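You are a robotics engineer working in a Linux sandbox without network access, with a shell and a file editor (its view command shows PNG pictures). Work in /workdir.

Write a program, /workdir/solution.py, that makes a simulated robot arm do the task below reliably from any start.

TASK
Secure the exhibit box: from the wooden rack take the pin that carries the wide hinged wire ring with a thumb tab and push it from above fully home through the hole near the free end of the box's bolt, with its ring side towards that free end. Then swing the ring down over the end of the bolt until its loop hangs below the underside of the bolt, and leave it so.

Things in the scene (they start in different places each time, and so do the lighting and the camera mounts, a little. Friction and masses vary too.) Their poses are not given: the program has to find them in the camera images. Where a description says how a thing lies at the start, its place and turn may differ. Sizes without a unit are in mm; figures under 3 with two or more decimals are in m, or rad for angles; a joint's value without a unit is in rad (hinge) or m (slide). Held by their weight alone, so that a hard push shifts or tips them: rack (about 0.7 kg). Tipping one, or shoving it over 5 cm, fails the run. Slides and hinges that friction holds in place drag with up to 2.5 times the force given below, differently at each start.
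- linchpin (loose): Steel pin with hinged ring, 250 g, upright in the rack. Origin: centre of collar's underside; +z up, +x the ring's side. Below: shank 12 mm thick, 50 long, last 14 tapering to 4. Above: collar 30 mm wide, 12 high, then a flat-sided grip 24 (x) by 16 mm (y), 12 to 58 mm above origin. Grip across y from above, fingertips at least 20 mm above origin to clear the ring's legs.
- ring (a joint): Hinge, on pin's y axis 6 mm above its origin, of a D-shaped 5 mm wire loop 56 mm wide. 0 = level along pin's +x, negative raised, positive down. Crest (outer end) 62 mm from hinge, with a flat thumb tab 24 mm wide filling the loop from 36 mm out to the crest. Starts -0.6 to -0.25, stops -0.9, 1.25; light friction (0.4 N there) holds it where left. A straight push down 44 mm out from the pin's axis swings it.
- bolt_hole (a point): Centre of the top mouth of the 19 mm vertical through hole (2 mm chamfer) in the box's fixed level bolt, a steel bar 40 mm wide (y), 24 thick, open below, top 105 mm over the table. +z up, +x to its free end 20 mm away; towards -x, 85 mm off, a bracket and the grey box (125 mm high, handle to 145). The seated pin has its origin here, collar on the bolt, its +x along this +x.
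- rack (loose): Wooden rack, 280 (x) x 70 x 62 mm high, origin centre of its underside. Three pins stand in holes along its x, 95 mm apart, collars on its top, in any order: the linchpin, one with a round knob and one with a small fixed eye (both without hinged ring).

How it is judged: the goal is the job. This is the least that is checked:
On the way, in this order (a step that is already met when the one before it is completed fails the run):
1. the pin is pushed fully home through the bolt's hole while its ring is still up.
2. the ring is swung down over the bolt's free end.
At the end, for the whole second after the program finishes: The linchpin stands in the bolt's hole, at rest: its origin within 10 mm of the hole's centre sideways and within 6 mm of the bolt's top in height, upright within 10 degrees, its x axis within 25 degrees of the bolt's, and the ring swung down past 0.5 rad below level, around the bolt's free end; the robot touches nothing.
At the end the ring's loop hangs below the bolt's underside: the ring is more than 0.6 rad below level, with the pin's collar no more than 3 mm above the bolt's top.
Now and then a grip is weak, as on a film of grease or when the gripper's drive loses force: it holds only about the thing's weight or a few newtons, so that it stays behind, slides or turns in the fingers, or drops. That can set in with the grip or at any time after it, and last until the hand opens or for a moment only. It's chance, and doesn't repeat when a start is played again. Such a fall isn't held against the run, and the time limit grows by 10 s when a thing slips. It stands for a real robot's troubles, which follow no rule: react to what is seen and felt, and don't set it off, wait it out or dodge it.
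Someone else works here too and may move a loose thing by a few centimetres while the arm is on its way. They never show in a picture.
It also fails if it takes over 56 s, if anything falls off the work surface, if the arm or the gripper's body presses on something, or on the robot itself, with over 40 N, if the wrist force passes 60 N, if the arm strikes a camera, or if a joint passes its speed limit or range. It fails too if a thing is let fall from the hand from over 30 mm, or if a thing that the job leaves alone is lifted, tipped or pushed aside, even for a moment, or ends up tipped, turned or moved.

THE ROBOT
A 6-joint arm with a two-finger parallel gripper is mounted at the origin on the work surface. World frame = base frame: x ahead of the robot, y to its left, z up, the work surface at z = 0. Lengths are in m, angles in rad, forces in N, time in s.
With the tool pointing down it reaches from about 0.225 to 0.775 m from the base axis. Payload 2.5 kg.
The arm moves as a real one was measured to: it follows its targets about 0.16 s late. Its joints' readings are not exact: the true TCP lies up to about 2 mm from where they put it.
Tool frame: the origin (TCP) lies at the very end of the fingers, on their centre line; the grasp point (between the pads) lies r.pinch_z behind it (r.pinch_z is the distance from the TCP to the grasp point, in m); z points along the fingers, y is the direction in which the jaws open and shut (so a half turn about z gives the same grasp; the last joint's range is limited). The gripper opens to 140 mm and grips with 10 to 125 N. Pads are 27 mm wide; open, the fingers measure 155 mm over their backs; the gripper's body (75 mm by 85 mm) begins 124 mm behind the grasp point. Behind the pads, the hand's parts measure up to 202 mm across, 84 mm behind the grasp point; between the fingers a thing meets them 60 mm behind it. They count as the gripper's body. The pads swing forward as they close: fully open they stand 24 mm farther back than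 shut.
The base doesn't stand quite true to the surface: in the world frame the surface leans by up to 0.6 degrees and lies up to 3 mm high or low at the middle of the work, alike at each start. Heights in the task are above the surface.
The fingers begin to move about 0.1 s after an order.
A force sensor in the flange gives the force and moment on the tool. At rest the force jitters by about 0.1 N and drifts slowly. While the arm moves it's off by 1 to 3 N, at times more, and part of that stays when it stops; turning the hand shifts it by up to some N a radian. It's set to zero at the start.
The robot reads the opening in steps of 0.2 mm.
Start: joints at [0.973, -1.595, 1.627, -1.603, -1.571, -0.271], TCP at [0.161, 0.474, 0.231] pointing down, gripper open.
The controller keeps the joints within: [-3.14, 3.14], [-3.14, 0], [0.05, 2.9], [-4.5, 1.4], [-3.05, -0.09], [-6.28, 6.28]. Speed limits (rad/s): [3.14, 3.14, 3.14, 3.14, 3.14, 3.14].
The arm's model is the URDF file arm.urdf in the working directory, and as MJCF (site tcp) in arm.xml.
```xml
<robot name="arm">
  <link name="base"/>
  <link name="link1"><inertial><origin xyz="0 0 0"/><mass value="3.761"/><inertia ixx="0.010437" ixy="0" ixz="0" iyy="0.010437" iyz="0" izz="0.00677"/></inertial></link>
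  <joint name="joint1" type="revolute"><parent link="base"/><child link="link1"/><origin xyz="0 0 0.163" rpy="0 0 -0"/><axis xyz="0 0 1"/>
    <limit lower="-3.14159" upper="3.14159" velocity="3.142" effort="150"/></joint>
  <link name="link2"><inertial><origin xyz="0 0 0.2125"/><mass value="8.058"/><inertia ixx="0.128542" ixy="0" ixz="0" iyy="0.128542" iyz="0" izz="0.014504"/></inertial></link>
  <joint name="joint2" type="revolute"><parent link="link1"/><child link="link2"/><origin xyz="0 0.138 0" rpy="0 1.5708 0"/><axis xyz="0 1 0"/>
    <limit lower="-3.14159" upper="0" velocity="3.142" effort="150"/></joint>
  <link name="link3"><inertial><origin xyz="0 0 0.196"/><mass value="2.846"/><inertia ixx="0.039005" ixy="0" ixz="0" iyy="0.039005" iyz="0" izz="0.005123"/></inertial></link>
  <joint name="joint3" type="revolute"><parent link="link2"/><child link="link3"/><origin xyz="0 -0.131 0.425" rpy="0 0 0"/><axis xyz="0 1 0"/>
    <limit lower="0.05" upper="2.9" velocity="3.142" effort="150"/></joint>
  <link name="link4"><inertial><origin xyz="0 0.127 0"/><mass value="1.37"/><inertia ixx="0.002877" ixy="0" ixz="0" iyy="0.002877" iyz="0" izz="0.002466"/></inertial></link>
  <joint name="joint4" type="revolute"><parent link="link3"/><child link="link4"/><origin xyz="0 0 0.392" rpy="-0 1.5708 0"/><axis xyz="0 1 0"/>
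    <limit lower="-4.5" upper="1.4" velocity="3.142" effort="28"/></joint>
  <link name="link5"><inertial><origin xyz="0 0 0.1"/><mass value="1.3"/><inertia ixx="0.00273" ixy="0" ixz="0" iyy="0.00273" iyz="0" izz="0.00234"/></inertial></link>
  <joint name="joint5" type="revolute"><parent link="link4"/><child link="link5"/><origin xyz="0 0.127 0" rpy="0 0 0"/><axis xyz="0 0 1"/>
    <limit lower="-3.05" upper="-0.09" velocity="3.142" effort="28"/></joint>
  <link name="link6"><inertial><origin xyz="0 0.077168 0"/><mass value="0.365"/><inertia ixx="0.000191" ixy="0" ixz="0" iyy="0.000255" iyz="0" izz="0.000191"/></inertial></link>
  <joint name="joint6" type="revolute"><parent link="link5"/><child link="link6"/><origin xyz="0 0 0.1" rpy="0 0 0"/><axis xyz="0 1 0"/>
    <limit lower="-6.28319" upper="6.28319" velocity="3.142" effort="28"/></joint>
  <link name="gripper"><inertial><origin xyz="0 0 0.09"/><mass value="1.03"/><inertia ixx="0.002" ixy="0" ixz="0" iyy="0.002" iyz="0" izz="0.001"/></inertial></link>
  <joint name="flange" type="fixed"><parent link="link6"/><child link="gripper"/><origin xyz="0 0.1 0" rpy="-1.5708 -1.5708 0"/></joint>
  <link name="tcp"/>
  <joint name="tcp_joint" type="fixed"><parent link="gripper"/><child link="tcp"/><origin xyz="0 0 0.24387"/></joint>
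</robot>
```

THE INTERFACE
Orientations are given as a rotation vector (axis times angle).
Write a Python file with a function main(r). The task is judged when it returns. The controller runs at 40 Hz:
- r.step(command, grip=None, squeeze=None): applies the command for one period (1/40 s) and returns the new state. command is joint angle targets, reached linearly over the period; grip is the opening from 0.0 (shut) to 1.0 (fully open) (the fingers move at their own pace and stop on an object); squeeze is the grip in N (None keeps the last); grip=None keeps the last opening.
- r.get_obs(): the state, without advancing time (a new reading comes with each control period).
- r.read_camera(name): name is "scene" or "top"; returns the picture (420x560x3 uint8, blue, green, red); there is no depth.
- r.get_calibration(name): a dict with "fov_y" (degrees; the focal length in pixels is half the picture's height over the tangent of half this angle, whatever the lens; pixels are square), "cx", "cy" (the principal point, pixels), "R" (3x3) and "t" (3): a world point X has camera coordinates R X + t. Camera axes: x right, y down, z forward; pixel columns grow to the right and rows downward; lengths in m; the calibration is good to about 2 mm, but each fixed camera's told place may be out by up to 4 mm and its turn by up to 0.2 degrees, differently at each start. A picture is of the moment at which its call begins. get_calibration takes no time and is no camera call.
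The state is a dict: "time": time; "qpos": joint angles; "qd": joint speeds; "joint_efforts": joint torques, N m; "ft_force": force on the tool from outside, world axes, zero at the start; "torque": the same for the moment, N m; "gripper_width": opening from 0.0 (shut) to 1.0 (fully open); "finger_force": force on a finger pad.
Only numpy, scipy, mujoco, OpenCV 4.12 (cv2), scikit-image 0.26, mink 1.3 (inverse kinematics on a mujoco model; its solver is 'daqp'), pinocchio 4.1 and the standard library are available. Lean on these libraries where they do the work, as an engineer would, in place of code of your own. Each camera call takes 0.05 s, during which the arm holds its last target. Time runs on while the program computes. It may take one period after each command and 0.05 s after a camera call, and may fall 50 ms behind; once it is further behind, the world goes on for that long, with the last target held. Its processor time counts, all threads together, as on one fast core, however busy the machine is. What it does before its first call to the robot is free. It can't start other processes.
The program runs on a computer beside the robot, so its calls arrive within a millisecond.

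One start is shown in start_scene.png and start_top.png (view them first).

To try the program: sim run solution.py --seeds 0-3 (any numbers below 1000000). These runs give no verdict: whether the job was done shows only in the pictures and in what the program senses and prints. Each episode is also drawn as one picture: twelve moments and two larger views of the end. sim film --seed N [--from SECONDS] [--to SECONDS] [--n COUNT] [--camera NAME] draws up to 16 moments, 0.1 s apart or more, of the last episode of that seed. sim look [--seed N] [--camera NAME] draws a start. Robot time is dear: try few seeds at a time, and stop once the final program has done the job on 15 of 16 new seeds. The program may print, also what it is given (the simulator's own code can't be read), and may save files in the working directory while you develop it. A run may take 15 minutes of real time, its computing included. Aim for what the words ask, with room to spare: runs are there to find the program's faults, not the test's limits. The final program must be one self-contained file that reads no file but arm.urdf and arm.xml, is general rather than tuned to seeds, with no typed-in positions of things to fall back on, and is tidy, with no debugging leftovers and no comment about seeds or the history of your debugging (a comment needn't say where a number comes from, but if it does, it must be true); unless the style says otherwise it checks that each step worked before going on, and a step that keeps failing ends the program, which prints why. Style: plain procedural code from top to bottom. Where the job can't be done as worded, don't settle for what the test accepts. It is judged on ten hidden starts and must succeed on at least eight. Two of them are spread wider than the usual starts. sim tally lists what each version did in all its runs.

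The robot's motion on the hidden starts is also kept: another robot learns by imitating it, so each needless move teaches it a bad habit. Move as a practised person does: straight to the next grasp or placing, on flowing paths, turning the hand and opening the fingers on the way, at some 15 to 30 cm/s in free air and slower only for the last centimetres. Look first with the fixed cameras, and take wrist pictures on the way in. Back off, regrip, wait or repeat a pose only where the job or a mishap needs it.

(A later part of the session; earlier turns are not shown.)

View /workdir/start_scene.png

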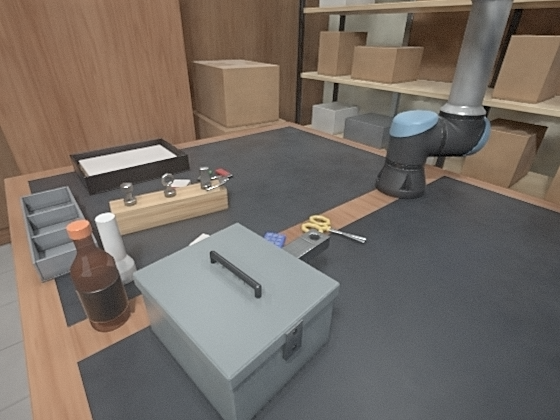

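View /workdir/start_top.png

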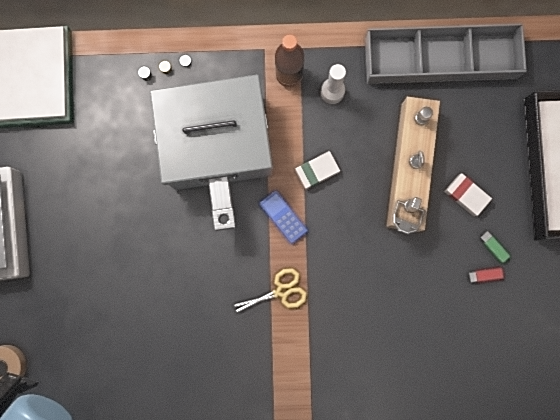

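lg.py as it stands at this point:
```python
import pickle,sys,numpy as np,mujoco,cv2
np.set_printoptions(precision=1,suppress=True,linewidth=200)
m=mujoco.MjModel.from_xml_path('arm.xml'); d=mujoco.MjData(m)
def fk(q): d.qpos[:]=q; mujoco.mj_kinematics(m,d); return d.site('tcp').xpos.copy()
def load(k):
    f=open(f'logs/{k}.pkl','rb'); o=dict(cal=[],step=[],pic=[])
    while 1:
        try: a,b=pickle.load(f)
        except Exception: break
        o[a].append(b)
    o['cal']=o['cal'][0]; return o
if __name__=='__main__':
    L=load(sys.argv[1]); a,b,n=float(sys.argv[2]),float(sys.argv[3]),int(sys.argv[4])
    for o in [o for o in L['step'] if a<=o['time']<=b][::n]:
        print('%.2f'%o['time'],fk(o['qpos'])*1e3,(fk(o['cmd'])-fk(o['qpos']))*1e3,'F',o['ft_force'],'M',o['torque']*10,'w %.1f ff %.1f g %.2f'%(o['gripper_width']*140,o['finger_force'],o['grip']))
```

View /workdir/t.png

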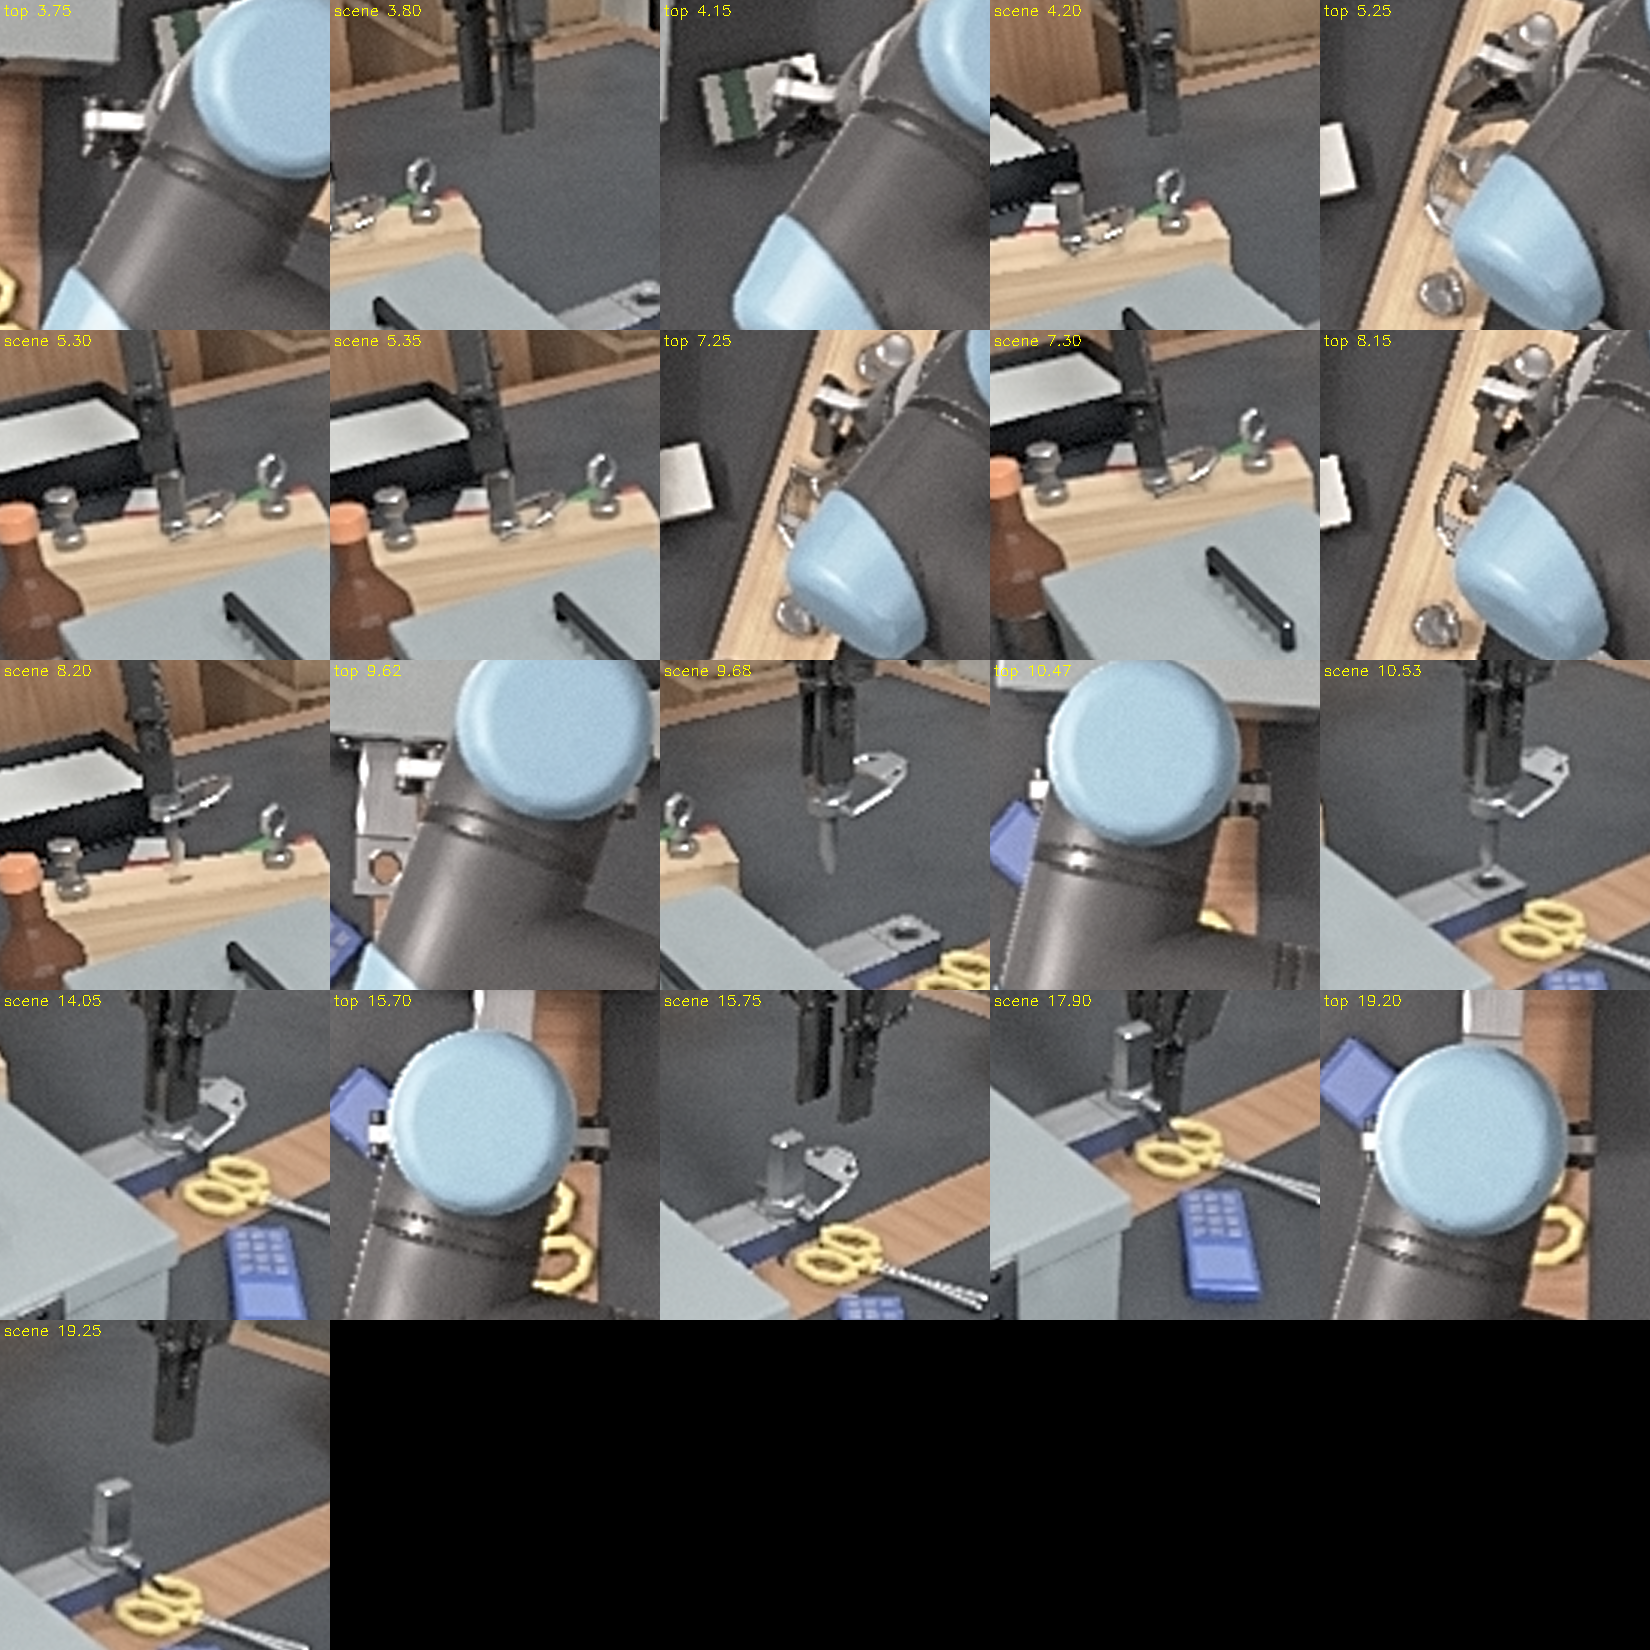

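```bash
cd /workdir; for k in 12267 30923 61093; do echo $k; python lg.py $k 14.5 18 2 | awk '{print}' | grep "g 0.00" | head -46 | tail -36; done; cat > endv.py <<'E'
import lg,sys,cv2,numpy as np,vz
rows=[]
for k in sys.argv[1:]:
    L=lg.load(k); P=[p for p in L['pic'] if p[0]=='scene']; c=lg.fk(P[-4][1]['qpos'])-[0,0,.03]
    rows.append(np.hstack([vz.crop(im,vz.proj(L['cal'][n],c),40,5) for n,o,im in P[-3:]+[[p for p in L['pic'] if p[0]=='top'][-1]]]))
cv2.imwrite('t.png',np.vstack(rows))
E
python endv.py 12267 47591 30923 61093
```

View /workdir/t.png

```text
12267
15.25 [533.   90.3 160. ] [-0.1  0.  -8.7] F [-4.4 -0.4 -0.2] M [-0.   0.3  0.1] w 0.0 ff 0.0 g 0.00
15.30 [533.   90.3 157.1] [-0.  -0.  -8.8] F [-4.9 -0.3 -0. ] M [-0.3  0.2 -0. ] w 0.0 ff 0.0 g 0.00
15.35 [533.   90.3 154.1] [-0.   0.  -8.9] F [-3.8 -1.   0.8] M [-0.   0.1 -0.2] w 0.0 ff 0.0 g 0.00
15.40 [533.   90.3 151.1] [-0.   0.  -8.9] F [-4.  -0.5  0.5] M [-0.   0.2 -0.1] w 0.0 ff 0.0 g 0.00
15.45 [533.   90.3 148.1] [-0.   0.  -8.9] F [-4.6 -1.2  0.6] M [ 0.1  0.1 -0.1] w 0.0 ff 0.0 g 0.00
15.50 [533.   90.3 145.1] [-0.   0.  -8.9] F [-3.9 -0.9  0. ] M [-0.2  0.3 -0.3] w 0.0 ff 0.0 g 0.00
15.55 [533.   90.3 142.2] [-0.  -0.  -8.9] F [-4.8 -0.5  0.3] M [-0.1  0.2 -0.2] w 0.0 ff 0.0 g 0.00
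15.60 [533.   90.3 139.2] [-0.   0.  -8.9] F [-5.4 -1.3  0.9] M [-1.   2.3 -0.2] w 0.0 ff 0.3 g 0.00
15.65 [533.   90.3 136.2] [-0.   0.  -8.9] F [-5.1 -0.7  0.6] M [-0.5  2.  -0.2] w 0.0 ff 0.3 g 0.00
15.70 [533.   90.3 133.2] [-0.   0.  -8.9] F [-5.2 -1.5  0.4] M [-0.6  1.5 -0.1] w 0.0 ff 0.2 g 0.00
15.75 [533.   90.3 130.2] [-0.   0.  -8.9] F [-5.2 -0.1  0.3] M [-0.4  1.6  0. ] w 0.0 ff 0.2 g 0.00
15.80 [533.   90.3 127.2] [-0.   0.  -8.9] F [-4.6 -0.8  0.2] M [-0.3  1.5 -0.2] w 0.0 ff 0.2 g 0.00
15.85 [533.   90.3 124.2] [-0.   0.  -8.9] F [-4.9 -0.7  1.2] M [-0.4  1.4 -0.1] w 0.0 ff 0.2 g 0.00
15.90 [533.   90.3 121.2] [-0.   0.  -8.9] F [-4.7 -0.6 -0. ] M [-0.3  1.3 -0.1] w 0.0 ff 0.2 g 0.00
15.95 [533.   90.3 118.2] [-0.   0.  -8.9] F [-4.6 -1.2  0.9] M [-0.6  1.2 -0.2] w 0.0 ff 0.2 g 0.00
16.00 [533.   90.3 115.2] [-0.   0.  -8.9] F [-4.5 -1.5  1. ] M [-0.3  1.  -0.1] w 0.0 ff 0.2 g 0.00
16.05 [533.   90.3 112.2] [-0.   0.  -8.9] F [-4.8 -0.7  0.7] M [-0.3  0.9 -0.2] w 0.0 ff 0.3 g 0.00
16.10 [533.   90.3 109.2] [-0.1  0.  -9. ] F [-4. -1.  1.] M [ 0.3 -1.9 -0.3] w 0.0 ff 0.3 g 0.00
16.15 [533.1  90.3 106.2] [-0.2 -0.  -9. ] F [-3.8 -0.4  1. ] M [ 0.6 -2.  -0.1] w 0.0 ff 0.4 g 0.00
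16.20 [533.1  90.3 103.3] [-0.2 -0.  -9. ] F [-4.5 -0.2  1.3] M [ 0.7 -2.2  0. ] w 0.0 ff 0.4 g 0.00
16.25 [533.1  90.3 100.3] [-0.2 -0.  -9. ] F [-4.1 -0.1  0.9] M [ 0.8 -2.1 -0.1] w 0.0 ff 0.4 g 0.00
16.30 [533.1  90.3  97.3] [-0.2 -0.  -9. ] F [-3.8  0.2  1.3] M [ 0.7 -2.   0.1] w 0.0 ff 0.5 g 0.00
16.35 [533.2  90.3  94.3] [-0.2 -0.  -9. ] F [-4.2 -1.   1.4] M [ 0.6 -2.2 -0.1] w 0.0 ff 0.6 g 0.00
16.40 [533.3  90.4  91.4] [-0.3 -0.  -9. ] F [-2.4 -0.2  2.7] M [ 1.9 -6.7 -0.2] w -0.0 ff 1.1 g 0.00
16.45 [533.5  90.4  88.6] [-0.6 -0.1 -8.6] F [-1.6  0.3  3.7] M [ 2.5 -9.1  0.1] w -0.0 ff 1.7 g 0.00
16.50 [533.3  90.3  85.6] [-0.4 -0.  -7.3] F [-4.8 -0.9  0.7] M [-0.2  0.6 -0.1] w -0.0 ff 0.3 g 0.00
16.55 [533.   90.3  82.8] [-0.   0.  -5.5] F [-5.  -0.5  0.5] M [-0.1  0.4 -0. ] w -0.0 ff 0.3 g 0.00
16.60 [533.   90.3  80.7] [-0.   0.  -3.7] F [-4.6 -0.5  0.7] M [-0.2  0.5 -0.1] w -0.0 ff 0.3 g 0.00
16.65 [532.9  90.3  79.2] [ 0.   0.  -2.2] F [-4.6 -0.6  0.8] M [-0.2  0.6  0. ] w -0.0 ff 0.3 g 0.00
16.70 [532.9  90.3  78.2] [ 0.1  0.  -1.2] F [-5.1 -0.8  0.9] M [-0.2  0.7 -0.2] w -0.0 ff 0.2 g 0.00
16.75 [532.9  90.3  77.6] [ 0.   0.  -0.6] F [-5.  -0.6  1.4] M [-0.2  0.6 -0.1] w -0.0 ff 0.2 g 0.00
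16.80 [532.9  90.3  77.4] [ 0.   0.  -0.4] F [-4.8 -0.9  0.9] M [-0.1  0.7 -0.1] w -0.0 ff 0.2 g 0.00
16.90 [533.   90.3  77.1] [-0.   0.  -0.1] F [-4.4 -0.7  1. ] M [-0.2  0.6 -0. ] w -0.0 ff 0.2 g 0.00
16.95 [533.   90.3  77.1] [-0.1 -0.   0.3] F [-5.  -1.   1.1] M [ 0.   0.6 -0.1] w -0.0 ff 0.2 g 0.00
17.00 [533.   90.3  77.1] [-0.3 -0.1  1.7] F [-4.6 -0.6  1. ] M [-0.1  0.6 -0.1] w -0.0 ff 0.2 g 0.00
17.05 [532.8  90.3  77.4] [-0.6 -0.2  4.7] F [-4.3 -0.7  0.2] M [-0.1  0.1 -0.2] w -0.0 ff 0.0 g 0.00
30923
15.17 [495.7 202.  160. ] [-0.1 -0.  -8.7] F [ 0.7 -1.3  0.8] M [-0.2  0.1 -0.1] w 0.0 ff 0.0 g 0.00
15.22 [495.7 202.  157.1] [-0.  -0.  -8.8] F [ 0.  -2.   0.3] M [-0.3 -0.  -0.1] w 0.0 ff 0.0 g 0.00
15.27 [495.7 202.  154.1] [-0.  -0.  -8.9] F [-0.  -2.  -0.1] M [-0.2  0.  -0.2] w 0.0 ff 0.0 g 0.00
15.32 [495.7 202.  151.1] [-0.  -0.  -8.9] F [-0.2 -1.7 -0.2] M [-0.3  0.  -0. ] w 0.0 ff 0.0 g 0.00
15.37 [495.7 202.  148.1] [-0.  -0.  -8.9] F [ 0.9 -1.8  0.4] M [-0.2 -0.  -0.1] w 0.0 ff 0.0 g 0.00
15.42 [495.7 202.  145.1] [-0.  -0.  -8.9] F [ 0.6 -1.6 -0.2] M [-0.3  0.  -0. ] w 0.0 ff 0.0 g 0.00
15.47 [495.7 202.  142.1] [-0.  -0.  -8.9] F [ 0.5 -1.5 -0.5] M [-0.3 -0.2 -0. ] w 0.0 ff 0.0 g 0.00
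15.52 [495.7 202.  139.1] [-0.  -0.  -8.9] F [ 0.9 -1.8 -0.1] M [-0.3 -0.1 -0.2] w 0.0 ff 0.0 g 0.00
15.57 [495.7 202.  136.2] [-0.  -0.  -8.9] F [ 0.4 -2.2 -0.1] M [-0.2  0.1 -0.3] w 0.0 ff 0.0 g 0.00
15.62 [495.7 202.  133.2] [-0.  -0.  -8.9] F [ 0.8 -1.3  0.5] M [-0.2 -0.1  0. ] w 0.0 ff 0.0 g 0.00
15.67 [495.7 202.  130.2] [-0.  -0.  -8.9] F [ 1.5 -1.4  0.4] M [-0.2  0.1 -0.1] w 0.0 ff 0.0 g 0.00
15.72 [495.7 202.  127.2] [-0.  -0.  -8.9] F [ 0.8 -2.3 -0.2] M [-0.3  0.3 -0.1] w 0.0 ff 0.1 g 0.00
15.77 [495.7 202.  124.2] [-0.  -0.  -8.9] F [ 0.6 -1.8 -0.3] M [-0.2  0.1 -0.2] w 0.0 ff 0.1 g 0.00
15.82 [495.7 202.  121.2] [-0.  -0.  -8.9] F [-0.2 -2.  -0. ] M [-0.3  0.  -0.2] w 0.0 ff 0.1 g 0.00
15.87 [495.7 202.  118.2] [-0.  -0.  -8.9] F [-0.  -1.9 -0.4] M [-0.3  0.8 -0.2] w 0.0 ff 0.1 g 0.00
15.92 [495.7 202.  115.2] [-0.  -0.  -8.9] F [ 0.1 -2.  -0.2] M [-0.4  0.7 -0.1] w 0.0 ff 0.1 g 0.00
15.97 [495.7 202.  112.2] [-0.  -0.  -8.9] F [ 0.2 -2.5  0.1] M [-0.4  0.8 -0.1] w 0.0 ff 0.2 g 0.00
16.02 [495.7 202.  109.2] [-0.1 -0.  -8.9] F [ 0.1 -2.5 -0.4] M [-0.3 -1.2 -0.1] w 0.0 ff 0.2 g 0.00
16.07 [495.8 202.  106.2] [-0.1 -0.  -9. ] F [-0.1 -1.9 -0.7] M [-0.  -1.5 -0.2] w 0.0 ff 0.2 g 0.00
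16.12 [495.8 202.  103.2] [-0.1 -0.  -9. ] F [-0.1 -1.8  0.3] M [-0.  -1.6 -0. ] w 0.0 ff 0.2 g 0.00
16.17 [495.8 202.  100.2] [-0.2 -0.  -9. ] F [ 1.  -1.6  0.5] M [-0.2 -2.1 -0.1] w 0.0 ff 0.3 g 0.00
16.22 [495.9 202.   97.2] [-0.2 -0.  -9. ] F [ 1.2 -1.9  1.3] M [ 0.2 -2.7 -0.3] w 0.0 ff 0.4 g 0.00
16.27 [495.9 202.   94.3] [-0.2 -0.  -9. ] F [ 1.1 -1.5  1.3] M [-0.  -2.4 -0.1] w 0.0 ff 0.4 g 0.00
16.32 [495.9 202.   91.3] [-0.3 -0.  -8.9] F [ 2.2 -2.   1.8] M [-0.1 -6.1 -0.2] w -0.0 ff 0.8 g 0.00
16.37 [496.2 202.   88.5] [-0.6 -0.  -8.5] F [ 3.9 -1.8  4. ] M [  0.6 -14.7  -0.2] w -0.0 ff 2.1 g 0.00
16.42 [497.1 202.1  86.2] [-1.4 -0.1 -7.9] F [ 9.  -1.6 10.8] M [  1.8 -35.7  -0.2] w -0.0 ff 5.3 g 0.00
16.47 [498.2 202.1  84.5] [-2.5 -0.1 -7.1] F [ 6.5 -2.4 10. ] M [ -1.1 -19.2  -0.3] w -0.0 ff 3.1 g 0.00
16.52 [496.4 202.   81.4] [-0.7 -0.  -4.3] F [-0.7 -1.9 -0.8] M [-0.   1.2 -0.2] w -0.0 ff 0.2 g 0.00
16.57 [495.7 202.   79.3] [-0.   0.  -2.3] F [ 0.6 -1.8 -0.1] M [-0.1  0.5 -0.2] w -0.0 ff 0.2 g 0.00
16.62 [495.6 202.   78.2] [ 0.   0.  -1.2] F [ 0.2 -1.7  0.1] M [-0.3  0.2 -0.2] w -0.0 ff 0.2 g 0.00
16.67 [495.6 202.   77.6] [ 0.   0.  -0.6] F [-0.  -1.9  0.4] M [-0.3  0.3 -0.2] w -0.0 ff 0.1 g 0.00
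16.72 [495.7 202.   77.4] [ 0.   0.  -0.4] F [ 0.3 -2.1  0.2] M [-0.3  0.2 -0. ] w -0.0 ff 0.1 g 0.00
16.82 [495.7 202.   77.1] [-0.  -0.  -0.1] F [-0.4 -2.2  0.2] M [-0.3  0.3 -0.2] w -0.0 ff 0.1 g 0.00
16.87 [495.7 202.   77.1] [-0.1 -0.   0.3] F [-0.1 -1.9 -0.1] M [-0.2  0.1 -0.2] w -0.0 ff 0.1 g 0.00
16.92 [495.7 202.   77.1] [-0.3 -0.   1.7] F [-0.3 -1.8 -0.1] M [-0.1  0.1 -0.1] w -0.0 ff 0.1 g 0.00
16.97 [495.5 202.   77.4] [-0.6 -0.   4.7] F [ 0.1 -1.8 -0.5] M [-0.2  0.  -0.2] w -0.0 ff 0.0 g 0.00
61093
15.12 [531.6  31.1 160. ] [-0.1  0.  -8.7] F [0.2 4.6 0.4] M [ 1.1 -0.1 -0.3] w 0.0 ff 0.0 g 0.00
15.17 [531.6  31.1 157.1] [-0.   0.  -8.8] F [0.1 4.1 0.2] M [ 1.2 -0.  -0.3] w 0.0 ff 0.0 g 0.00
15.22 [531.6  31.1 154.1] [-0.   0.  -8.9] F [-0.1  4.4  0. ] M [ 1.4  0.2 -0.4] w 0.0 ff 0.0 g 0.00
15.27 [531.6  31.1 151.1] [-0.   0.  -8.9] F [-0.   4.1  0.5] M [ 1.2  0.  -0.3] w 0.0 ff 0.0 g 0.00
15.32 [531.6  31.1 148.1] [-0.   0.  -8.9] F [0.7 4.2 0.5] M [ 1.3  0.2 -0.5] w 0.0 ff 0.0 g 0.00
15.37 [531.6  31.1 145.1] [-0.   0.  -8.9] F [0.7 3.6 1.1] M [ 1.   0.2 -0.4] w 0.0 ff 0.0 g 0.00
15.42 [531.6  31.1 142.1] [-0.   0.  -8.9] F [0.4 4.  1.3] M [ 1.4  0.1 -0.2] w 0.0 ff 0.0 g 0.00
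15.47 [531.6  31.1 139.2] [-0.   0.  -8.9] F [-0.3  4.5  0.6] M [ 1.3  0.1 -0.1] w 0.0 ff 0.0 g 0.00
15.52 [531.6  31.1 136.2] [-0.   0.  -8.9] F [-0.   3.7  0.2] M [ 1.2 -0.  -0.3] w 0.0 ff 0.0 g 0.00
15.57 [531.6  31.1 133.2] [-0.   0.  -8.9] F [-0.1  3.7  0.6] M [ 1.2  0.  -0.4] w 0.0 ff 0.0 g 0.00
15.62 [531.6  31.1 130.2] [-0.   0.  -8.9] F [-0.3  4.2  1.1] M [ 1.1  1.4 -0.4] w 0.0 ff 0.3 g 0.00
15.67 [531.5  31.1 127.2] [ 0.   0.  -8.9] F [-0.1  3.9  0.7] M [ 0.9  2.2 -0.5] w 0.0 ff 0.3 g 0.00
15.72 [531.5  31.1 124.2] [ 0.   0.  -8.9] F [-0.6  3.6  1.2] M [ 1.   2.2 -0.4] w 0.0 ff 0.3 g 0.00
15.77 [531.5  31.1 121.2] [-0.   0.  -8.9] F [-0.9  3.8  1. ] M [ 0.8  2.  -0.6] w 0.0 ff 0.3 g 0.00
15.82 [531.5  31.1 118.2] [-0.   0.  -8.9] F [-1.1  4.3  0.6] M [ 0.9  1.8 -0.4] w 0.0 ff 0.2 g 0.00
15.87 [531.5  31.1 115.2] [-0.   0.  -8.9] F [0.1 3.5 1.2] M [ 1.1  1.7 -0.4] w 0.0 ff 0.2 g 0.00
15.92 [531.6  31.1 112.2] [-0.   0.  -8.9] F [0.1 4.  0.7] M [ 1.1  1.1 -0.4] w 0.0 ff 0.4 g 0.00
15.97 [531.6  31.1 109.2] [-0.1  0.  -9. ] F [-0.1  4.5  0.5] M [ 1.3 -1.2 -0.3] w 0.0 ff 0.3 g 0.00
16.02 [531.7  31.1 106.2] [-0.2  0.  -9. ] F [0.3 3.4 1.1] M [ 1.3 -2.  -0.2] w 0.0 ff 0.3 g 0.00
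16.07 [531.7  31.1 103.3] [-0.2  0.  -9. ] F [-0.2  4.1  1.6] M [ 1.3 -1.5 -0.3] w 0.0 ff 0.3 g 0.00
16.12 [531.7  31.1 100.3] [-0.2  0.  -9. ] F [1.  4.4 1. ] M [ 1.5 -1.4 -0.4] w 0.0 ff 0.3 g 0.00
16.17 [531.7  31.1  97.3] [-0.2  0.  -9. ] F [-0.2  4.2  1.5] M [ 1.5 -1.  -0.3] w 0.0 ff 0.3 g 0.00
16.22 [531.7  31.1  94.3] [-0.1  0.  -9. ] F [0.2 4.2 0.8] M [ 1.5 -0.9 -0.2] w 0.0 ff 0.3 g 0.00
16.27 [531.7  31.1  91.3] [-0.1  0.  -8.8] F [0.1 3.6 0.9] M [ 1.1 -0.7 -0.3] w 0.0 ff 0.3 g 0.00
16.32 [531.7  31.1  88.3] [-0.1  0.  -8.3] F [0.4 3.6 1.2] M [ 1.2 -0.7 -0.3] w 0.0 ff 0.3 g 0.00
16.37 [531.6  31.1  85.4] [-0.1  0.  -7.1] F [0.5 4.  0.8] M [ 1.3 -0.4 -0.2] w 0.0 ff 0.3 g 0.00
16.42 [531.6  31.1  82.8] [-0.1  0.  -5.4] F [-0.2  4.4  1.4] M [ 1.1 -0.2 -0.3] w 0.0 ff 0.3 g 0.00
16.47 [531.6  31.1  80.7] [-0.   0.  -3.7] F [-0.   4.   1.5] M [ 1.3 -0.2 -0.4] w 0.0 ff 0.3 g 0.00
16.52 [531.5  31.1  79.2] [-0.   0.  -2.2] F [0.  4.  0.7] M [ 1.4 -0.1 -0.3] w 0.0 ff 0.3 g 0.00
16.57 [531.5  31.1  78.2] [ 0.  -0.  -1.2] F [0.2 4.2 0.7] M [ 1.4 -0.1 -0.1] w 0.0 ff 0.3 g 0.00
16.62 [531.5  31.1  77.7] [ 0.   0.  -0.7] F [0.4 4.  0.5] M [ 1.2 -0.2 -0.3] w 0.0 ff 0.3 g 0.00
16.67 [531.5  31.1  77.4] [-0.   0.  -0.4] F [0.3 4.3 1.3] M [ 1.4 -0.1 -0.3] w 0.0 ff 0.3 g 0.00
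16.77 [531.6  31.1  77.2] [-0.   0.  -0.1] F [0.8 4.3 1. ] M [ 1.4 -0.  -0.5] w 0.0 ff 0.3 g 0.00
16.82 [531.6  31.1  77.1] [-0.1  0.   0.3] F [0.1 4.2 1.3] M [ 1.4 -0.2 -0.4] w 0.0 ff 0.2 g 0.00
16.87 [531.6  31.1  77.2] [-0.3 -0.   1.7] F [0.3 4.1 1. ] M [ 1.3 -0.1 -0.3] w 0.0 ff 0.2 g 0.00
16.92 [531.4  31.1  77.5] [-0.6 -0.1  4.6] F [ 0.5  4.  -0.1] M [ 1.1 -0.  -0.3] w 0.0 ff 0.0 g 0.00
```

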